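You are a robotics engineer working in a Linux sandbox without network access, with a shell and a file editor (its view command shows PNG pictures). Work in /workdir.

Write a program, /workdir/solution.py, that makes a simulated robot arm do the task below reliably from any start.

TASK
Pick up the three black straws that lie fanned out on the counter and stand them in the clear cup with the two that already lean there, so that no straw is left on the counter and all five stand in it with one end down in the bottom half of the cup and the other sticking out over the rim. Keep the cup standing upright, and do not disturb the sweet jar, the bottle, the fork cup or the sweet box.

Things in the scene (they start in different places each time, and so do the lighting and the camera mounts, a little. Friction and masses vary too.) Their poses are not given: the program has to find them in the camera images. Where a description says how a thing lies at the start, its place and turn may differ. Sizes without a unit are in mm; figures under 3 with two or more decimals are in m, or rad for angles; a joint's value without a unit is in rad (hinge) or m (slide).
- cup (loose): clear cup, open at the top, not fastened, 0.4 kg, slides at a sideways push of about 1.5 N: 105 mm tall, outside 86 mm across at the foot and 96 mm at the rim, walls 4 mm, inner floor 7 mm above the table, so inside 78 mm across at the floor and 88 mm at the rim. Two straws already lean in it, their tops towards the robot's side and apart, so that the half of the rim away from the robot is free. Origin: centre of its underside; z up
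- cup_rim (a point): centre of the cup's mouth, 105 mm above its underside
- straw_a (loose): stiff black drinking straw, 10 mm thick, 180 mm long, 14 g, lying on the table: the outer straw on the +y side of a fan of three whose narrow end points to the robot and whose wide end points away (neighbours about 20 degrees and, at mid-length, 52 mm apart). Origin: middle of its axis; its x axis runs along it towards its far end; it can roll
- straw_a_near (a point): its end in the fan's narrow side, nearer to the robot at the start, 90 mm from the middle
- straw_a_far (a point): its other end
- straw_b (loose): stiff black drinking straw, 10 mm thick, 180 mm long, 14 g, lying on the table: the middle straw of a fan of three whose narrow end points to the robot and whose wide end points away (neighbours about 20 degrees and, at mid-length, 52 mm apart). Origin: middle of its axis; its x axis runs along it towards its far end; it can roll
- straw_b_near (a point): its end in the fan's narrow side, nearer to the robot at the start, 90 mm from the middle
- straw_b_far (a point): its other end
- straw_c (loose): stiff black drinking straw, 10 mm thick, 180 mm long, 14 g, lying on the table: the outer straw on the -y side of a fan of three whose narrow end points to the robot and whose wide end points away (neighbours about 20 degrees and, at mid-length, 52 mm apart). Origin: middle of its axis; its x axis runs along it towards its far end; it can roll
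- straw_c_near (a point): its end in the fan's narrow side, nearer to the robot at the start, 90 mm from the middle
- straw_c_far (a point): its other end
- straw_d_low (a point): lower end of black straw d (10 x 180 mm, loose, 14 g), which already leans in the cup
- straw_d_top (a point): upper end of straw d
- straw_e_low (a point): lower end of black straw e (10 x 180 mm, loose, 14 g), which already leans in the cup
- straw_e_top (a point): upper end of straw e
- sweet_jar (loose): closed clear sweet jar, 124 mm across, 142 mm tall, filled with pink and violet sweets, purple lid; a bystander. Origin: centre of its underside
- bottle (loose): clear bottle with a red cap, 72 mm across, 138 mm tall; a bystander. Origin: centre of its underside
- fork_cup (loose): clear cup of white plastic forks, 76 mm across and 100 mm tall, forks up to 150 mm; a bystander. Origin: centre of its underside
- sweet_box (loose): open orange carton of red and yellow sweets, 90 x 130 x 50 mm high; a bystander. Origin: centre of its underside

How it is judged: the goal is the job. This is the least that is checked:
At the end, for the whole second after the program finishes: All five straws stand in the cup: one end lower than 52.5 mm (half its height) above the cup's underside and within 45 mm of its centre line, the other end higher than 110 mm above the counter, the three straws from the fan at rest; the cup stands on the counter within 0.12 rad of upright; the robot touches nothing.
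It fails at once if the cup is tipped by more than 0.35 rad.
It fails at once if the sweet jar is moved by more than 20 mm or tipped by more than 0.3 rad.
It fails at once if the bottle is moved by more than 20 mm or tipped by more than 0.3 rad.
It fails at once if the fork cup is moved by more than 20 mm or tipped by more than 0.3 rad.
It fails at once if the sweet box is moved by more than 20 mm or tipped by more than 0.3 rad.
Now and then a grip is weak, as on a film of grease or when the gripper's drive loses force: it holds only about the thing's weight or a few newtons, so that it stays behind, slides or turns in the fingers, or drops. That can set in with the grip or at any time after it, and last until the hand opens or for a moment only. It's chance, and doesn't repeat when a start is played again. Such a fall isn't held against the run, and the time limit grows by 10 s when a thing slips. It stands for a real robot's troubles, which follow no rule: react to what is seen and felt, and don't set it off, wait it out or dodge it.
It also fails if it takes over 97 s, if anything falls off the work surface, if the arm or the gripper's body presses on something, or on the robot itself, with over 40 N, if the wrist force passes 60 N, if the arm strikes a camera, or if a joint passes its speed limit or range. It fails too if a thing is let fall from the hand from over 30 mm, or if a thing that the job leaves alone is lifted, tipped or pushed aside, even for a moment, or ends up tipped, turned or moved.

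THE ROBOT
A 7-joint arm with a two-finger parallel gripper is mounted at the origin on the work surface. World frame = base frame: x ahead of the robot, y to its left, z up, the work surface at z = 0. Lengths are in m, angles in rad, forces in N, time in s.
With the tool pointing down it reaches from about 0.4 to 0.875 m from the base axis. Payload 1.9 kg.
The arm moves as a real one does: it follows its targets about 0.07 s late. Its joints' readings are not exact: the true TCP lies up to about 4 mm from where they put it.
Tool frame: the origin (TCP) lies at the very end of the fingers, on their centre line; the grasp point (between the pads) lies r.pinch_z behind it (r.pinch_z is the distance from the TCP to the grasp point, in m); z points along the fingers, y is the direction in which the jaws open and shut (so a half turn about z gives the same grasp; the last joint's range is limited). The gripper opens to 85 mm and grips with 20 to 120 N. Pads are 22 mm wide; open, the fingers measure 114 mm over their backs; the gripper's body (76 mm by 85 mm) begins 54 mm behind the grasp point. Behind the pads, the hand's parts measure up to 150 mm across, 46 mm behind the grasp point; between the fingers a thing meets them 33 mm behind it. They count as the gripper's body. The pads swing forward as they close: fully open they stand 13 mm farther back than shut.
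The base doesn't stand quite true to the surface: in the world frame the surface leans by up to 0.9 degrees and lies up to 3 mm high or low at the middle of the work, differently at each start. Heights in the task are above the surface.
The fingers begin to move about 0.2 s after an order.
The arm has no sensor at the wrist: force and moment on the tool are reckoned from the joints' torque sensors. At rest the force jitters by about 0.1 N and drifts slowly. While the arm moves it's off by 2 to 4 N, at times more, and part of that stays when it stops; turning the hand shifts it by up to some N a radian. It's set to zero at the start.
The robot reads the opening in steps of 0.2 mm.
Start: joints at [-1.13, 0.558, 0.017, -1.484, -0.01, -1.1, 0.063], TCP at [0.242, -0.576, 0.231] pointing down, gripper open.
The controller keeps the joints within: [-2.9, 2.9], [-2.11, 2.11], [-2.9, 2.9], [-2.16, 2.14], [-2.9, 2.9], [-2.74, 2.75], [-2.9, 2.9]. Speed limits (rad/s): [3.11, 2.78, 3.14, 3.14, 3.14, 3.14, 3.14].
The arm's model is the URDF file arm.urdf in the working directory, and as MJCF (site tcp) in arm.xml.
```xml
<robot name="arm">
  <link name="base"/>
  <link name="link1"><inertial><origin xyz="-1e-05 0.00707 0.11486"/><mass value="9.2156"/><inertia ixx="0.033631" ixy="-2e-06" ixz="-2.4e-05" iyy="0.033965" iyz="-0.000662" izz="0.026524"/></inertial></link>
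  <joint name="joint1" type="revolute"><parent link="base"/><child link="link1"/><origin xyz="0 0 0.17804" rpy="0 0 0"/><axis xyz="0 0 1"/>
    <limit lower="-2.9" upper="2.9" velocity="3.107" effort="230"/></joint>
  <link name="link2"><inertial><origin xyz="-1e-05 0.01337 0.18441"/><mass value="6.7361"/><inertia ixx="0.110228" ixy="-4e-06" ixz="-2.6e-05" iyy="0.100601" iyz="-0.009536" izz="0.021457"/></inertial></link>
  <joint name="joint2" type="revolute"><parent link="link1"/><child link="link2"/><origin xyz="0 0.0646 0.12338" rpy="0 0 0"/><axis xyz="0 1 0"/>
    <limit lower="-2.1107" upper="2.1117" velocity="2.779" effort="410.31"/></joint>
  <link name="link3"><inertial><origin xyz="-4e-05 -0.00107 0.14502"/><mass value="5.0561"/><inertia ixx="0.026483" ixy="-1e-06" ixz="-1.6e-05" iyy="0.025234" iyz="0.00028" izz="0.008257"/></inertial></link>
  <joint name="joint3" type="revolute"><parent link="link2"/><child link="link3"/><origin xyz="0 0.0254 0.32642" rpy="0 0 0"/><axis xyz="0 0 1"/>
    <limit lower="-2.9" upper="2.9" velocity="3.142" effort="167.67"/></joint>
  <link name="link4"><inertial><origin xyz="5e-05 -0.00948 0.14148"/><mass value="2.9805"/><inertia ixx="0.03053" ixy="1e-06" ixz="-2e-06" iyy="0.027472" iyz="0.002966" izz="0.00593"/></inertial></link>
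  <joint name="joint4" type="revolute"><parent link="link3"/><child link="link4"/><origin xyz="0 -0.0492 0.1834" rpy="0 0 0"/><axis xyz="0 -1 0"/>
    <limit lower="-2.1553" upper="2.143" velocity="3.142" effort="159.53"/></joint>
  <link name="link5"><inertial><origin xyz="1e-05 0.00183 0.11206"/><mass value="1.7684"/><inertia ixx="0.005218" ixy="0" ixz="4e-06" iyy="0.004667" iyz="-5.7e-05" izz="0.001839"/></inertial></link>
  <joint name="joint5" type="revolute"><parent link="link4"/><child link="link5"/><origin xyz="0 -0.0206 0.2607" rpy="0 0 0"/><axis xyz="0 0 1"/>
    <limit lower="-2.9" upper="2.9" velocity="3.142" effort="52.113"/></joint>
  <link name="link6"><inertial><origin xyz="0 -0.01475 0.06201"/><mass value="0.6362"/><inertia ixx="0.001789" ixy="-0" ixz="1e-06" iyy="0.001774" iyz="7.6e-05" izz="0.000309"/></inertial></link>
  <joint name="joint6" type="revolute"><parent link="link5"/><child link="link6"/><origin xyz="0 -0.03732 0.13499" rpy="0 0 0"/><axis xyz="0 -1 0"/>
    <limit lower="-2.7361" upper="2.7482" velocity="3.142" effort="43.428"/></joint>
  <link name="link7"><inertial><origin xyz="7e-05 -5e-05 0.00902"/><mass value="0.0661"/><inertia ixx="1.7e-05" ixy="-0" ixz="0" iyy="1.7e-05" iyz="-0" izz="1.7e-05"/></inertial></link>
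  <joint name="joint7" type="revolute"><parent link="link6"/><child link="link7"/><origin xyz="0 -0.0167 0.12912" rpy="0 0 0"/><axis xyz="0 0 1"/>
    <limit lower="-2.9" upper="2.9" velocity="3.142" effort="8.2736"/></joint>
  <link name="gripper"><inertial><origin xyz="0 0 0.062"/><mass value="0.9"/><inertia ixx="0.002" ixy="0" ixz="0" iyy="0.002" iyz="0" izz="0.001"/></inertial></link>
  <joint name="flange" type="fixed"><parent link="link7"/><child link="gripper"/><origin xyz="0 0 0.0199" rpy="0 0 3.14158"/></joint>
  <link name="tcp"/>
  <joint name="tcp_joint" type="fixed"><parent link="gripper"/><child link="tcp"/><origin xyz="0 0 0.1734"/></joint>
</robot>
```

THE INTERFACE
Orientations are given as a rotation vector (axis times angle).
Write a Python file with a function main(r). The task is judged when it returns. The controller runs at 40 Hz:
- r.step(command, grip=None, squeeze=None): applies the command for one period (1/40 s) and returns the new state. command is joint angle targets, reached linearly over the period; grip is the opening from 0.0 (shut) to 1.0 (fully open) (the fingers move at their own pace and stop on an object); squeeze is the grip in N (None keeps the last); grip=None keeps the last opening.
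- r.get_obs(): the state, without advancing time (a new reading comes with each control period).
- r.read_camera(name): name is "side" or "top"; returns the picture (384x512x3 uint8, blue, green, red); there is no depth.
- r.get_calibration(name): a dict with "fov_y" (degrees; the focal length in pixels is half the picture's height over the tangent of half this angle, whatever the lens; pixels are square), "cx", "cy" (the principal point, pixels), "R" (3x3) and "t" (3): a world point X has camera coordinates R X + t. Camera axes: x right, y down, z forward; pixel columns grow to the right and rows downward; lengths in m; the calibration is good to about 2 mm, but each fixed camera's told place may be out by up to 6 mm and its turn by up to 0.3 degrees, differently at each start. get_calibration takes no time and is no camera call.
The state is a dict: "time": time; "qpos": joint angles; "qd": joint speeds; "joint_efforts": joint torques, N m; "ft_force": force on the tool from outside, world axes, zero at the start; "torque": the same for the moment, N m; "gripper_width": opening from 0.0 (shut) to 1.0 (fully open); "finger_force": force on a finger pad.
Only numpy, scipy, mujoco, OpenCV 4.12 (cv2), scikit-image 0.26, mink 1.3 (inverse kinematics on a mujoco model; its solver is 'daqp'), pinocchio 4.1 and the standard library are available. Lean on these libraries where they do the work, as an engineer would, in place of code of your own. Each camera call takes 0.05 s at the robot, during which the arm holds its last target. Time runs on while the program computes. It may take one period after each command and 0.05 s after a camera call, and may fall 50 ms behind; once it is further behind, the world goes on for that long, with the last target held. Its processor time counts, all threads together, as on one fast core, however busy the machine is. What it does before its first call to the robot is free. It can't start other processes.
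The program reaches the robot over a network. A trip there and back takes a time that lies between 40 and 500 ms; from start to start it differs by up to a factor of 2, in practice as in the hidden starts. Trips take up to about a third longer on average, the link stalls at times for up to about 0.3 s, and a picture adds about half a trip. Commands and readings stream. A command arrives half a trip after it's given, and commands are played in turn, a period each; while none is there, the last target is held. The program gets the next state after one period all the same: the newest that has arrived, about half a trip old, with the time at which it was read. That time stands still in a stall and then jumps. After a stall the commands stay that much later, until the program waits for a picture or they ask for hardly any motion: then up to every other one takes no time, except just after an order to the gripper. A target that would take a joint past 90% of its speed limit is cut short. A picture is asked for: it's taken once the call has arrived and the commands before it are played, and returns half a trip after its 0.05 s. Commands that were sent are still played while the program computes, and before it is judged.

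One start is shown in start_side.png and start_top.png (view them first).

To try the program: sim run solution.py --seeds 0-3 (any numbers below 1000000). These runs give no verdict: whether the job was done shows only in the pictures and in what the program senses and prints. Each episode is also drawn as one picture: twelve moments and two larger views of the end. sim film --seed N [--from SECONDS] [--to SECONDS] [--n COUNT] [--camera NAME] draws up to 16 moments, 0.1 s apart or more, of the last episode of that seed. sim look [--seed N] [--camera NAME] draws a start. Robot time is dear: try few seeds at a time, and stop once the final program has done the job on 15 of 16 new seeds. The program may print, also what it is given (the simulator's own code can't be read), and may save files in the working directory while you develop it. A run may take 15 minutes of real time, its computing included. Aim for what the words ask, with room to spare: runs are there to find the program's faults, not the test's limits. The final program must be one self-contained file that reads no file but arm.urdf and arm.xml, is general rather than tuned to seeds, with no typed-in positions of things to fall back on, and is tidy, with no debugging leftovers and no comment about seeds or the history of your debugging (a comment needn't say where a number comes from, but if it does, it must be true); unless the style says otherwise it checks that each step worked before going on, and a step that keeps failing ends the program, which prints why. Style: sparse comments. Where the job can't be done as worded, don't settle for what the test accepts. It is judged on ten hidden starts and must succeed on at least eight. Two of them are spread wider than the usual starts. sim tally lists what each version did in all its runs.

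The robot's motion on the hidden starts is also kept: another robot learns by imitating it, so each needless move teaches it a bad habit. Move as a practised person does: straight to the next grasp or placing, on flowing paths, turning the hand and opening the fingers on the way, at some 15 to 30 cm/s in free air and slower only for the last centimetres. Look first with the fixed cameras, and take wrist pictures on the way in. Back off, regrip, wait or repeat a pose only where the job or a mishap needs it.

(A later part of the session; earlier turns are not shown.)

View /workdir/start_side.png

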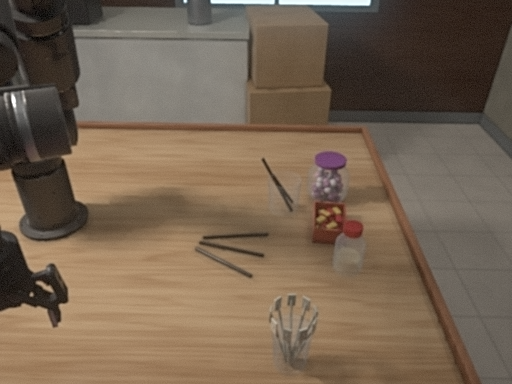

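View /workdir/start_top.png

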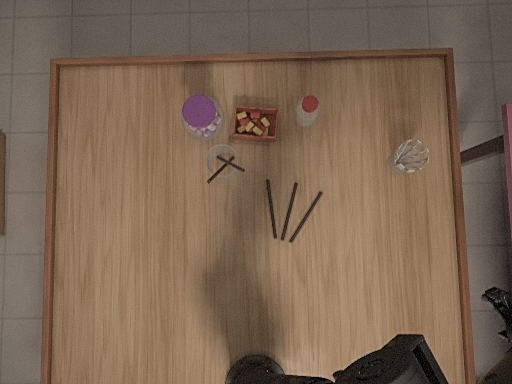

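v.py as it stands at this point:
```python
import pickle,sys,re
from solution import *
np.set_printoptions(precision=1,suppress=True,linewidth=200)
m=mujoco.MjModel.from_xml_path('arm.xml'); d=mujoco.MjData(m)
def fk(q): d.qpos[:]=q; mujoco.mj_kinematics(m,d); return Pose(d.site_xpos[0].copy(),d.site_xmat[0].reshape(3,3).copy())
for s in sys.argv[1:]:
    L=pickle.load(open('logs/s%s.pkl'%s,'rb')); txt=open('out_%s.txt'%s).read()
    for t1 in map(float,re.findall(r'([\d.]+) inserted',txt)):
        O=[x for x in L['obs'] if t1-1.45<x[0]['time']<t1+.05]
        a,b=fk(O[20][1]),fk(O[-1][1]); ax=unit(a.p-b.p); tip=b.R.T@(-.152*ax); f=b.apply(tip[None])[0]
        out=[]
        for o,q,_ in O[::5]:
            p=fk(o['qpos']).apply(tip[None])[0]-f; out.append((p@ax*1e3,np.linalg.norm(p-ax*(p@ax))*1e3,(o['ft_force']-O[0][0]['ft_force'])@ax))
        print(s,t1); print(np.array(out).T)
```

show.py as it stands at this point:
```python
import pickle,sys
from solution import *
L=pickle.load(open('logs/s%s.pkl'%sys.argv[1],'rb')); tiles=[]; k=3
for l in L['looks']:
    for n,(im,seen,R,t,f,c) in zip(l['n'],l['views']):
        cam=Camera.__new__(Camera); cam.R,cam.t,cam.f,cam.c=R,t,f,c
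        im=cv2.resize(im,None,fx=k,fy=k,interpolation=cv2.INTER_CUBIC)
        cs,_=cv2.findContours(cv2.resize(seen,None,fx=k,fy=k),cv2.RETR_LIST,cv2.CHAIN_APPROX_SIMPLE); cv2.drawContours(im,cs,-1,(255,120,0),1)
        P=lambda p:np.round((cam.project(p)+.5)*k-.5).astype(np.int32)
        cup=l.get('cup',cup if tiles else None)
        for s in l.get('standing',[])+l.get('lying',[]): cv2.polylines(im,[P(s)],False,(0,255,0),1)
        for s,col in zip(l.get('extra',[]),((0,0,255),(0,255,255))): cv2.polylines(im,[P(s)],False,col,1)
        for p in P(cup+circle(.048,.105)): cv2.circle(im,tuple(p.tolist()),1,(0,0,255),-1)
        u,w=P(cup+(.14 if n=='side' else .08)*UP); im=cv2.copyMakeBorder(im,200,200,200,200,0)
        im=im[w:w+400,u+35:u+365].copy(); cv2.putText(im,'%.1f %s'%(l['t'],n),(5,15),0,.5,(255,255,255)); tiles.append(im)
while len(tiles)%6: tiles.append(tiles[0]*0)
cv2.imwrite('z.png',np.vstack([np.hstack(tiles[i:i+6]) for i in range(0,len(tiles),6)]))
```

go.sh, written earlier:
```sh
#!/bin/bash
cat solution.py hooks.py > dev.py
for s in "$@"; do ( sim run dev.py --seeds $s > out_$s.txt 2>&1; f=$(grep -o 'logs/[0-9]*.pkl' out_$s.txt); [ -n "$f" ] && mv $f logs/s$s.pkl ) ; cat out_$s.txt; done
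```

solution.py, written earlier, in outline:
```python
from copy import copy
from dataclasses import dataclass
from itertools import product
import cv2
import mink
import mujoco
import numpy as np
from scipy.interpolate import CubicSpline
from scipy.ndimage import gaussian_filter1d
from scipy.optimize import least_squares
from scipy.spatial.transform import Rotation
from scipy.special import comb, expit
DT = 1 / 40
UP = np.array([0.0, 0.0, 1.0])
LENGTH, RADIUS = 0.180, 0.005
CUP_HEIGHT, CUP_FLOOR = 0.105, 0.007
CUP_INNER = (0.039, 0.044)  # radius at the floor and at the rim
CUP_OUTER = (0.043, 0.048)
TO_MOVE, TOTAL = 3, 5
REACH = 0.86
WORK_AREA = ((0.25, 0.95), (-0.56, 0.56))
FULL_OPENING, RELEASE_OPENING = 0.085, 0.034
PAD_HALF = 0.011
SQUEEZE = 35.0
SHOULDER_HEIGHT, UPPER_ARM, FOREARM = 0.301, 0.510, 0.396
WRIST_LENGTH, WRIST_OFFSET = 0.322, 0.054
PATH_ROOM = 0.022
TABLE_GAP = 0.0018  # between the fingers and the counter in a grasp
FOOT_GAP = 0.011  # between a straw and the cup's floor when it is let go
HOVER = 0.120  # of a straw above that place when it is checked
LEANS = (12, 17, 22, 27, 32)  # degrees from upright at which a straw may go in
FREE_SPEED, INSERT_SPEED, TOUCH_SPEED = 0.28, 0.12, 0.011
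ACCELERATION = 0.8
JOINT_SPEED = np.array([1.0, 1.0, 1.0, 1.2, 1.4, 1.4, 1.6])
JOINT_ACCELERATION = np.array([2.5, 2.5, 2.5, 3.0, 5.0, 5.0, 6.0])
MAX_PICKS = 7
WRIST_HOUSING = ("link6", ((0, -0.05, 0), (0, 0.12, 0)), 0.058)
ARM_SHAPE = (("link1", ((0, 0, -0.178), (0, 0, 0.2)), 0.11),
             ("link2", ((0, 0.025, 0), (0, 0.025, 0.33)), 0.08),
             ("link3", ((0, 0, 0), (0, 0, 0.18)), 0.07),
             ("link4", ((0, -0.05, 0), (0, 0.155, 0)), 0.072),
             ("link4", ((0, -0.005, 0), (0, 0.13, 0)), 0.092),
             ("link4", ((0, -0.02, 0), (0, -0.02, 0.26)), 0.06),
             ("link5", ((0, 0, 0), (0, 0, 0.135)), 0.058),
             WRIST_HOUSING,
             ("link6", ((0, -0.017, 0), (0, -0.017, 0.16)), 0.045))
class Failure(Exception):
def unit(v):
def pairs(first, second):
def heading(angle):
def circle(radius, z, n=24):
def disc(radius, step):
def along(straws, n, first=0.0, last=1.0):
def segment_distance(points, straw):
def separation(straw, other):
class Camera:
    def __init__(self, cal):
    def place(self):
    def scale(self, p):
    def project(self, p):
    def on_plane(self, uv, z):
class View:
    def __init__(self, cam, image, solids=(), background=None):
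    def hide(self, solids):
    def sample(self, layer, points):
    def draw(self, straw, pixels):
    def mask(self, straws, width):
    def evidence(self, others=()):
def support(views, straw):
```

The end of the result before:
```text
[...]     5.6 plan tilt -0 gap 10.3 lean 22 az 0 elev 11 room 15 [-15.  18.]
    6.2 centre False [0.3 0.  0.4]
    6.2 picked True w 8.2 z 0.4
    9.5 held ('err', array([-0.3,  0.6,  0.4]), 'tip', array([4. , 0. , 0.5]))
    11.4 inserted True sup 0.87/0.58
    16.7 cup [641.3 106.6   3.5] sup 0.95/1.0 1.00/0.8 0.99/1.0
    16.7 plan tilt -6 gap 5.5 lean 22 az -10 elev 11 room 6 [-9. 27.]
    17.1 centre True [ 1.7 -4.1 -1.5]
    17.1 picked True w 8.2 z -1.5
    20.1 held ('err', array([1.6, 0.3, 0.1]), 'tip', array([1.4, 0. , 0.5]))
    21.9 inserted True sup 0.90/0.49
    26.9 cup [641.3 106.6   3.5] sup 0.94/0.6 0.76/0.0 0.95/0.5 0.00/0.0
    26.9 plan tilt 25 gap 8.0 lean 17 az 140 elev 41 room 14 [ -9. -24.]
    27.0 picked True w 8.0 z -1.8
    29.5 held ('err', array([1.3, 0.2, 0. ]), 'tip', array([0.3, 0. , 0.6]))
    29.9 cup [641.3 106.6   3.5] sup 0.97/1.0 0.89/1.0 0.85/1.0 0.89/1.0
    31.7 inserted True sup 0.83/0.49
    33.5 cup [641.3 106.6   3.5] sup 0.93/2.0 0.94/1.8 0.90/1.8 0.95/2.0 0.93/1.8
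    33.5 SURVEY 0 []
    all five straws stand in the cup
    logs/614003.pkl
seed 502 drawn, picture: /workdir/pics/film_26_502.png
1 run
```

```bash
cd /workdir; cat > ends.py <<'E'
import sys,re,cv2,numpy as np
fs=re.findall(r'seed (\d+) drawn, picture: (\S+)',open(sys.argv[1]).read()); T=[]
for s,f in fs:
    im=cv2.imread(f)[675:]; t=cv2.resize(np.hstack([im[90:340,130:500],im[130:380,750:1050]]),None,fx=1.45,fy=1.45,interpolation=cv2.INTER_CUBIC); cv2.putText(t,s,(5,20),0,.7,(255,255,255),2); T.append(t)
while len(T)%2: T.append(T[0]*0)
cv2.imwrite('z.png',np.vstack([np.hstack(T[i:i+2]) for i in range(0,len(T),2)]))
E
sim run solution.py --seeds 1000-1007 | tee a.txt | grep -v 'printed\|drawn'; python3 ends.py a.txt; sim tally | tail -2
```

View /workdir/z.png

```text
seed 1000: ran (34.35 s, 1.07 s of it while the program computed)
  peaks (forces smoothed over 0.04 s; joint_speed as a share of its limit): {'wrist_N': 16.81, 'joint_speed': 0.5}
    the straw has shifted in the fingers
    all five straws stand in the cup
seed 1001: ran (31.3 s, 0.59 s of it while the program computed)
  peaks (forces smoothed over 0.04 s; joint_speed as a share of its limit): {'wrist_N': 16.35, 'joint_speed': 0.5}
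    all five straws stand in the cup
seed 1002: ran (33.16 s, 0.74 s of it while the program computed)
  peaks (forces smoothed over 0.04 s; joint_speed as a share of its limit): {'wrist_N': 18.11, 'joint_speed': 0.5}
    all five straws stand in the cup
seed 1003: ran (36.27 s, 0.8 s of it while the program computed)
  peaks (forces smoothed over 0.04 s; joint_speed as a share of its limit): {'wrist_N': 15.25, 'joint_speed': 0.5}
    the straw has dropped
    all five straws stand in the cup
seed 1004: ran (32.43 s, 0.81 s of it while the program computed)
  peaks (forces smoothed over 0.04 s; joint_speed as a share of its limit): {'wrist_N': 16.91, 'joint_speed': 0.5}
    all five straws stand in the cup
seed 1005: ran (31.17 s, 0.74 s of it while the program computed)
  peaks (forces smoothed over 0.04 s; joint_speed as a share of its limit): {'wrist_N': 16.62, 'joint_speed': 0.5}
    all five straws stand in the cup
seed 1006: ran (32.12 s, 0.79 s of it while the program computed)
  peaks (forces smoothed over 0.04 s; joint_speed as a share of its limit): {'wrist_N': 18.22, 'joint_speed': 0.5}
    all five straws stand in the cup
seed 1007: ran (31.62 s, 0.98 s of it while the program computed)
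  peaks (forces smoothed over 0.04 s; joint_speed as a share of its limit): {'wrist_N': 17.83, 'joint_speed': 0.5}
    all five straws stand in the cup
8 run
version 7, dev.py: 1 runs, on seeds 502; peak wrist force 27 N, highest fall 2 mm, largest shift of a thing to be left alone 0 mm
version 8, solution.py as it stands: 8 runs, on seeds 1000-1007; peak wrist force 18 N, highest fall 6 mm, largest shift of a thing to be left alone 0 mm
```

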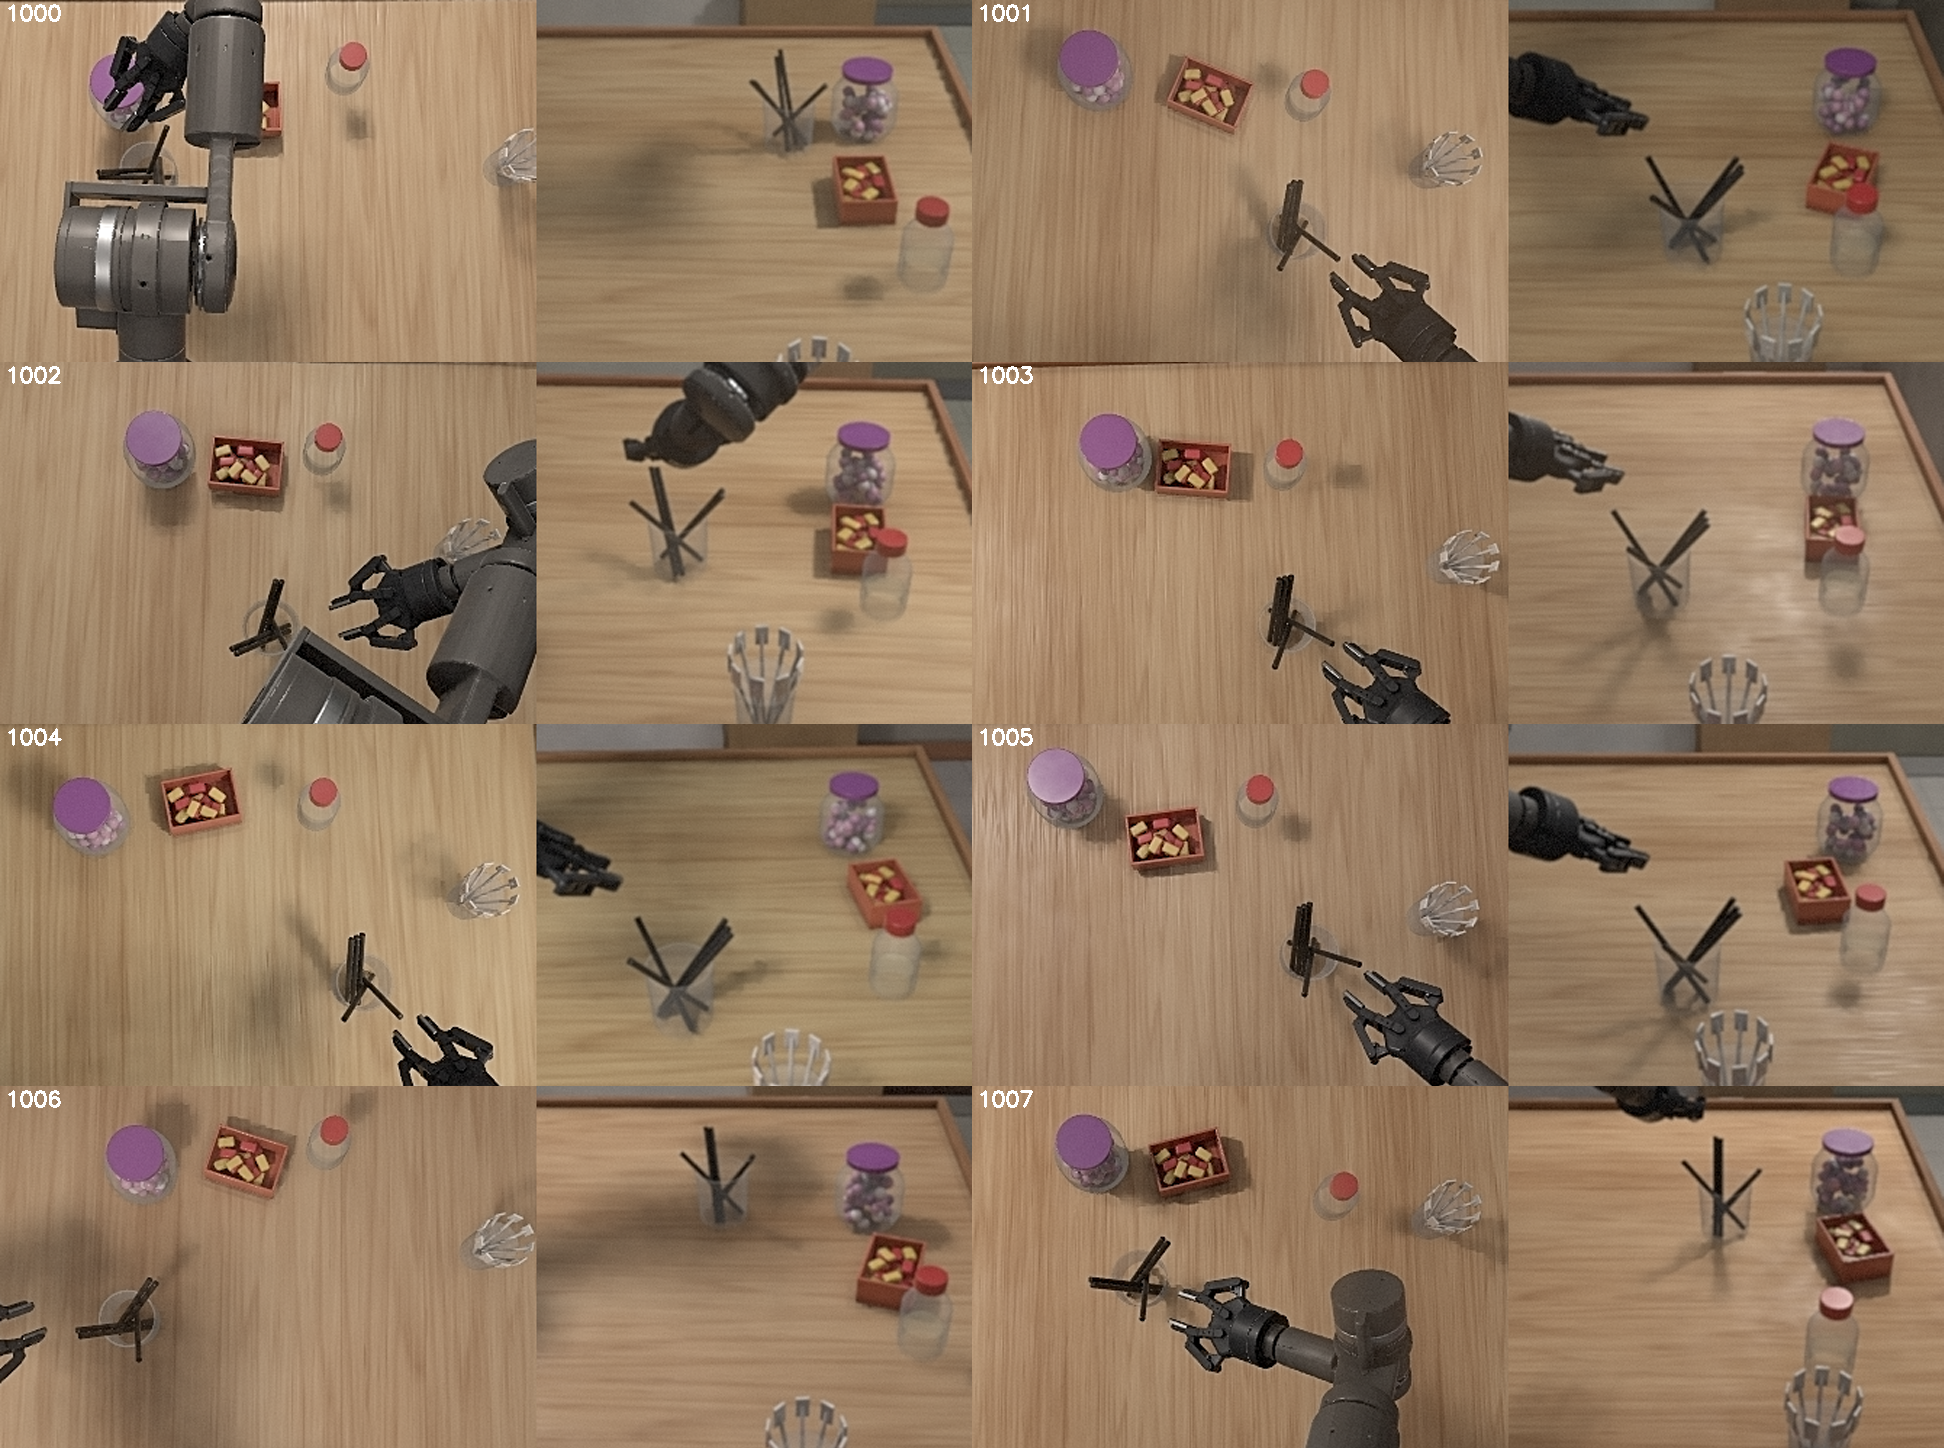

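```bash
cd /workdir; cat > v.py <<'E'
import pickle,glob
from solution import *
for f in sorted(glob.glob('logs/s*.pkl')):
    L=pickle.load(open(f,'rb')); l=L['looks'][-1]; vs=[]
    for im,seen,R,tt,ff,c in l['views']:
        cam=Camera.__new__(Camera); cam.R,cam.t,cam.f,cam.c=R,tt,ff,c; v=View(cam,im); v.seen=seen.astype(np.float32); vs.append(v)
    st=list(l['standing'])
    for _ in range(2):
        for i in range(5): st[i]=refine_standing(vs,l['cup'],st[i],st[:i]+st[i+1:],0.02)
    z=(np.array(st)-l['cup'])[:,:,2]*1e3; print(f,z[:,0].round(),z[:,1].round())
E
python3 v.py
```

```bash
cd /workdir; sim run solution.py --seeds 1008-1015 | tee b.txt | grep -v 'printed\|drawn'; python3 ends.py b.txt; sim tally | tail -1
```

View /workdir/z.png

```text
logs/s0.pkl [11. 11. 13. 11. 12.] [154. 157. 157. 157. 155.]
logs/s10.pkl [ 7.  9. 12.  8. 11.] [153. 157. 157. 157. 156.]
logs/s106.pkl [11. 12. 12. 12. 13.] [160. 159. 157. 172. 164.]
logs/s11.pkl [10. 11. 11. 11. 12.] [144. 155. 160. 145. 156.]
logs/s112.pkl [17. -6. 24. 12. 18.] [162. 156. 179. 162. 173.]
logs/s136.pkl [ 8. 11.  6.  5. 12.] [156. 156. 168. 155. 156.]
logs/s5.pkl [10. 12.  9. 13. 13.] [159. 159. 163. 159. 159.]
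logs/s500.pkl [6. 7. 8. 9. 1.] [157. 137. 154. 161. 150.]
logs/s501.pkl [17. 17.  4. 13. 13.] [162. 164. 155. 166. 160.]
logs/s502.pkl [12.  9. 11. 12. 11.] [160. 156. 156. 172. 157.]
logs/s7.pkl [12.  6. 11. 11. 10.] [157. 152. 155. 162. 156.]
logs/s8.pkl [13. 17. 12. 10. -4.] [158. 162. 155. 157. 148.]
logs/s9.pkl [21. 17.  8. 14. 14.] [173. 161. 168. 171. 158.]
```

```text
seed 1008: ran (26.9 s, 1.2 s of it while the program computed)
  peaks (forces smoothed over 0.04 s; joint_speed as a share of its limit): {'wrist_N': 18.81, 'joint_speed': 0.5}
    the straw hasn't reached the bottom of the cup
    the straw hasn't reached the bottom of the cup
    the straw hasn't reached the bottom of the cup
    stopped: there is no way into the cup
seed 1009: ran (33.69 s, 0.82 s of it while the program computed)
  peaks (forces smoothed over 0.04 s; joint_speed as a share of its limit): {'wrist_N': 19.93, 'joint_speed': 0.5}
    all five straws stand in the cup
seed 1010: ran (39.38 s, 1.39 s of it while the program computed)
  peaks (forces smoothed over 0.04 s; joint_speed as a share of its limit): {'wrist_N': 16.32, 'joint_speed': 0.5}
    the straw hasn't reached the bottom of the cup
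    the straw has shifted in the fingers
    the straw has shifted in the fingers
    all five straws stand in the cup
seed 1011: ran (30.71 s, 1.0 s of it while the program computed)
  peaks (forces smoothed over 0.04 s; joint_speed as a share of its limit): {'wrist_N': 27.17, 'joint_speed': 0.5}
    all five straws stand in the cup
seed 1012: ran (34.49 s, 0.96 s of it while the program computed)
  peaks (forces smoothed over 0.04 s; joint_speed as a share of its limit): {'wrist_N': 18.25, 'joint_speed': 0.5}
    all five straws stand in the cup
seed 1013: ran (32.06 s, 0.87 s of it while the program computed)
  peaks (forces smoothed over 0.04 s; joint_speed as a share of its limit): {'wrist_N': 14.84, 'joint_speed': 0.5}
    all five straws stand in the cup
seed 1014: ran (38.32 s, 1.1 s of it while the program computed)
  peaks (forces smoothed over 0.04 s; joint_speed as a share of its limit): {'wrist_N': 15.37, 'joint_speed': 0.5}
    the straw has dropped
    all five straws stand in the cup
seed 1015: ran (33.27 s, 0.76 s of it while the program computed)
  peaks (forces smoothed over 0.04 s; joint_speed as a share of its limit): {'wrist_N': 25.23, 'joint_speed': 0.5}
    the straw hasn't reached the bottom of the cup
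    all five straws stand in the cup
8 run
version 8, solution.py as it stands: 16 runs, on seeds 1000-1015; peak wrist force 27 N, highest fall 7 mm, largest shift of a thing to be left alone 0 mm
```

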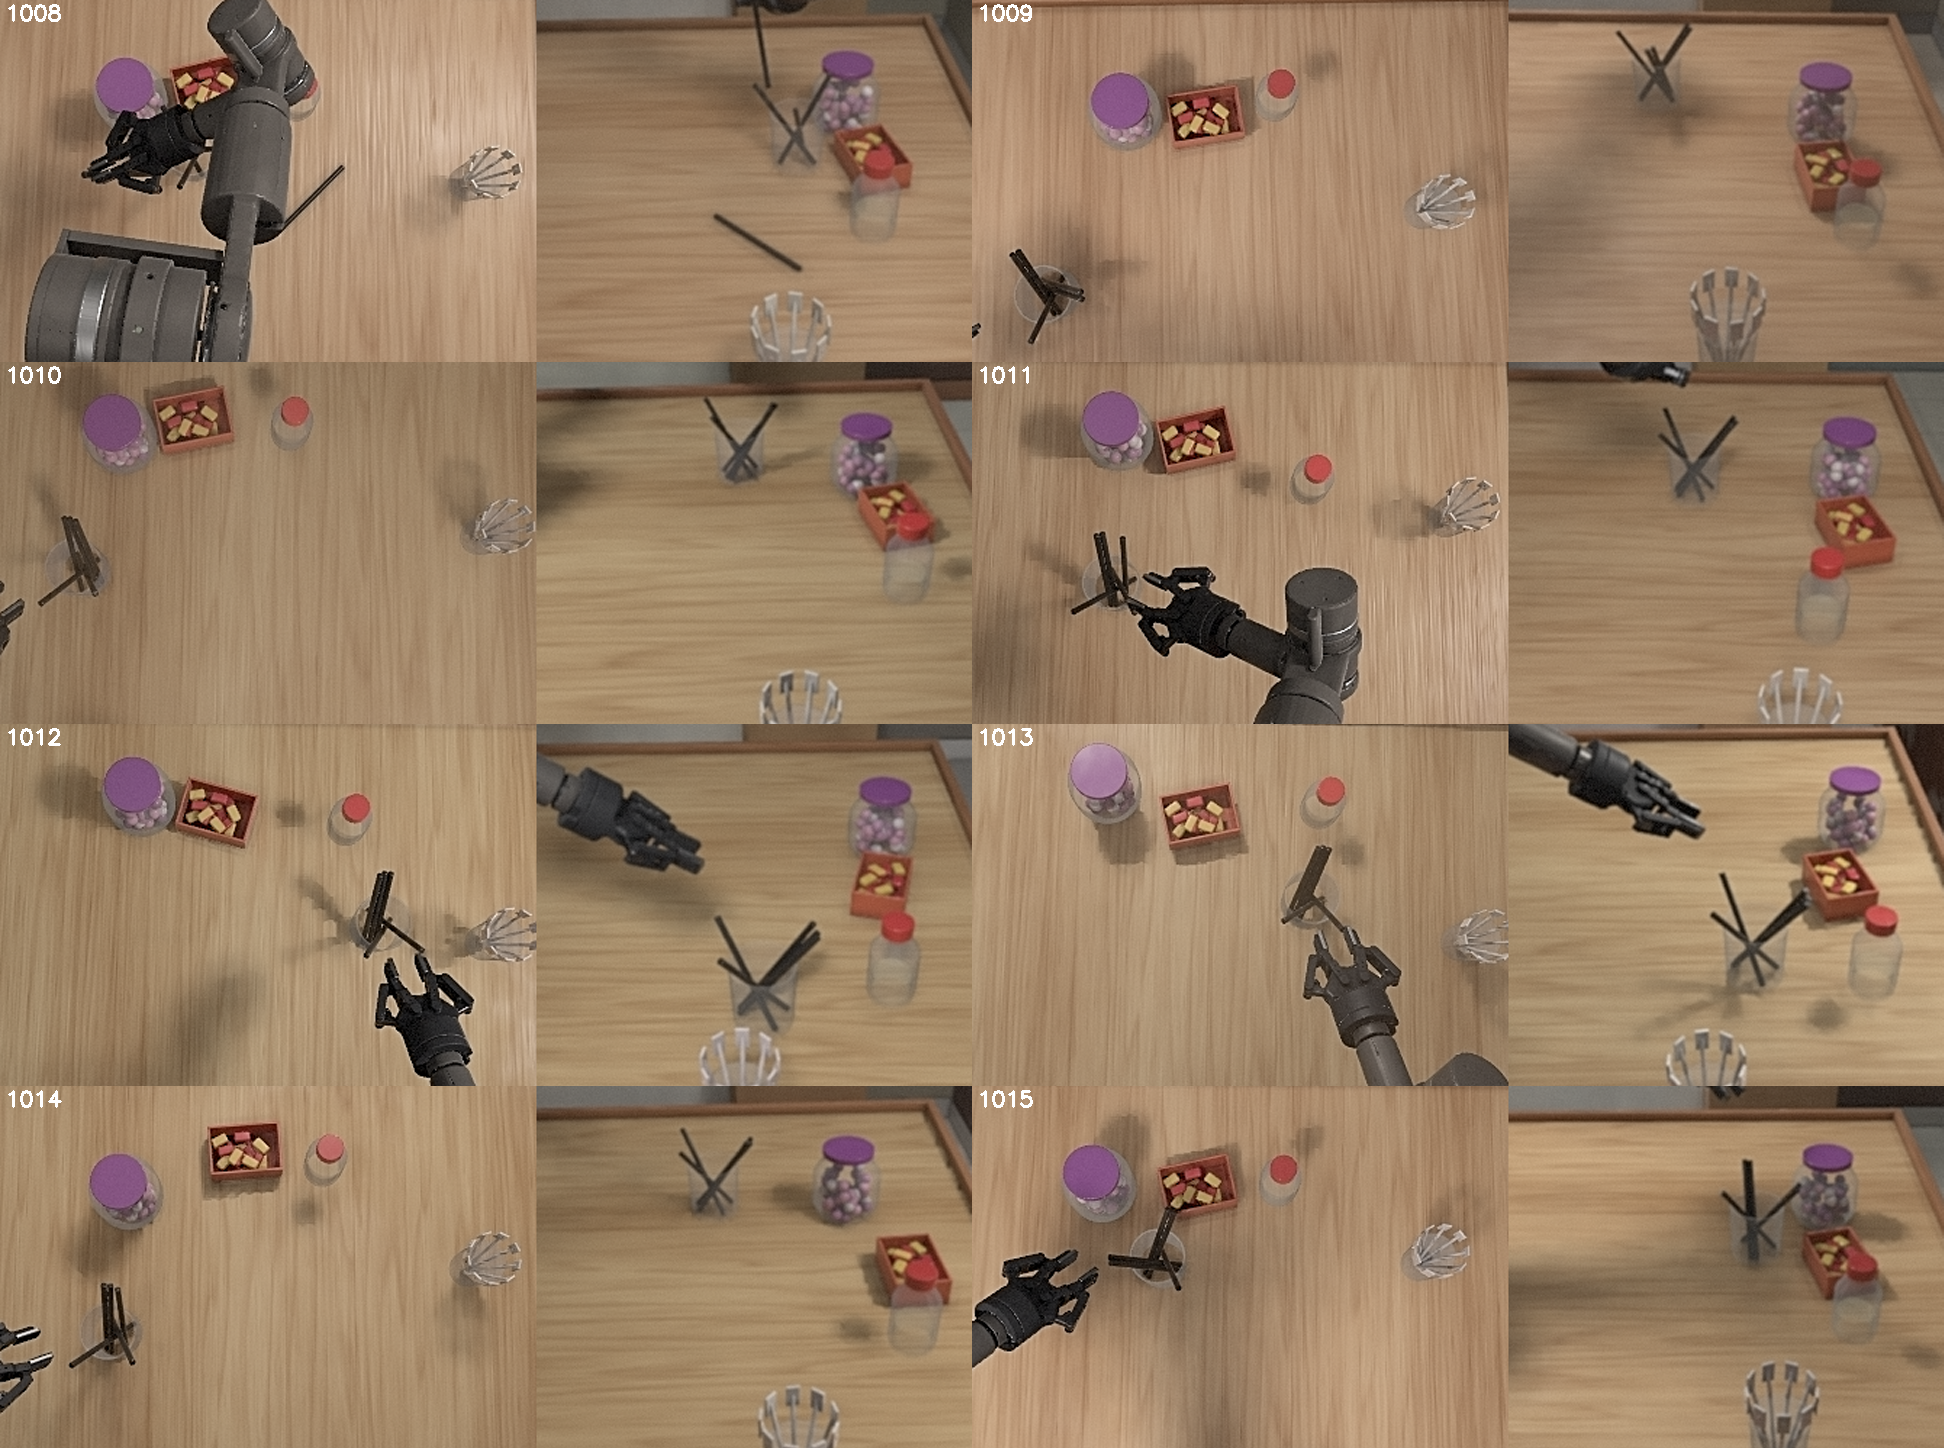

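```bash
cd /workdir; ./go.sh 1015 1008 | cut -c1-150; python3 show.py 1008
```

View /workdir/z.png

```text
seed 1015: ran (30.5 s, 0.96 s of it while the program computed)
  peaks (forces smoothed over 0.04 s; joint_speed as a share of its limit): {'wrist_N': 25.22, 'joint_speed': 0.5}
  printed:
    0.2 cup [624.4  71.2   0.9] fan [ 496.6 -100.7    5. ] off [0.9 0.  0. ]
    5.1 cup [624.4  71.2   0.9] sup 0.99/0.8 0.97/0.5
    5.1 plan tilt 5 gap 7.2 lean 17 az 130 elev 22 room 13 [12.  9.]
    5.4 centre True [ 5.6 -5.7  1.4]
    5.4 picked True w 8.2 z 1.4
    6.6 held ('err', array([ 1.3,  0.1, -0.2]), 'tip', array([ 1.8,  0. , 13.9]))
    6.6 plan tilt 11 gap 10.6 lean 12 az 150 elev 22 room 17 [15. 18.]
    8.4 held ('err', array([-1.8,  0.5,  0.1]), 'tip', array([1.8, 0. , 0.7]))
    10.1 inserted True sup 0.86/0.27
    14.3 cup [624.4  71.2   0.9] sup 1.00/0.1 0.84/0.2 0.00/0.0
    14.3 plan tilt 25 gap 7.6 lean 12 az 100 elev 34 room 13 [-21. -15.]
    14.4 picked True w 8.8 z 0.4
    16.9 held ('err', array([2.7, 0.3, 0. ]), 'tip', array([ 0.6,  0. , -0.1]))
    17.2 cup [624.4  71.2   0.9] sup 0.96/1.0 0.98/1.0 0.96/1.0
    18.9 inserted True sup 0.96/0.41
    23.0 cup [624.4  71.2   0.9] sup 0.99/0.8 0.98/1.0 0.99/1.0 0.96/0.8
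    23.0 plan tilt 25 gap 3.7 lean 27 az -20 elev 50 room 25 [-15.  12.]
    23.2 picked True w 8.0 z 0.1
    25.4 held ('err', array([-1.1,  1.3,  0.9]), 'tip', array([ 7.1,  0. , -2.2]))
    27.3 inserted True sup 0.97/0.36
    29.0 cup [624.4  71.2   0.9] sup 0.99/1.7 0.97/1.5 0.98/2.0 0.97/1.7 0.98/1.6
    29.0 SURVEY 0 []
    all five straws stand in the cup
    logs/399437.pkl
seed 1015 drawn, picture: /workdir/pics/film_43_1015.png
1 run
seed 1008: ran (31.88 s, 0.44 s of it while the program computed)
  peaks (forces smoothed over 0.04 s; joint_speed as a share of its limit): {'wrist_N': 18.81, 'joint_speed': 0.5}
  printed:
    0.2 cup [646.   64.9   2.2] fan [ 605.9 -120.1    5. ] off [-5.  0.  0.]
    5.0 cup [646.   64.9   2.2] sup 0.95/0.6 0.93/0.2
    5.0 plan tilt -0 gap 6.6 lean 32 az 30 elev 32 room 5 [-27.  -3.]
    5.2 centre True [-5.2 -3.6  4.5]
    5.2 picked True w 8.2 z 4.5
    8.0 held ('err', array([ 3.6,  0.5, -0. ]), 'tip', array([2. , 0. , 1.5]))
    9.8 inserted True sup 0.89/0.46
    14.6 cup [646.   64.9   2.2] sup 1.00/1.1 1.00/0.7 0.99/0.8
    14.6 plan tilt -6 gap 5.3 lean 22 az 30 elev 15 room -4 [-24.  15.]
    14.7 picked True w 11.2 z 3.2
    18.0 held ('err', array([-1.5,  0.5,  0.3]), 'tip', array([3.1, 0. , 0.5]))
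    19.7 inserted True sup 0.81/0.28
    24.3 cup [646.   64.9   2.2] sup 0.98/1.9 0.98/1.3 0.97/1.7 0.99/1.3
    24.3 plan tilt 25 gap 6.3 lean 12 az -80 elev 36 room 17 [27.  6.]
    24.4 picked True w 8.8 z 1.3
    27.1 held ('err', array([ 2.9,  0.1, -0.1]), 'tip', array([-0.2,  0. ,  1.5]))
    28.8 inserted True sup 0.84/0.55
    30.5 cup [646.   64.9   2.2] sup 0.97/2.0 0.97/1.3 0.99/2.0 0.98/2.0 0.99/1.3
    30.5 SURVEY 0 []
    all five straws stand in the cup
    logs/626359.pkl
seed 1008 drawn, picture: /workdir/pics/film_44_1008.png
1 run
```

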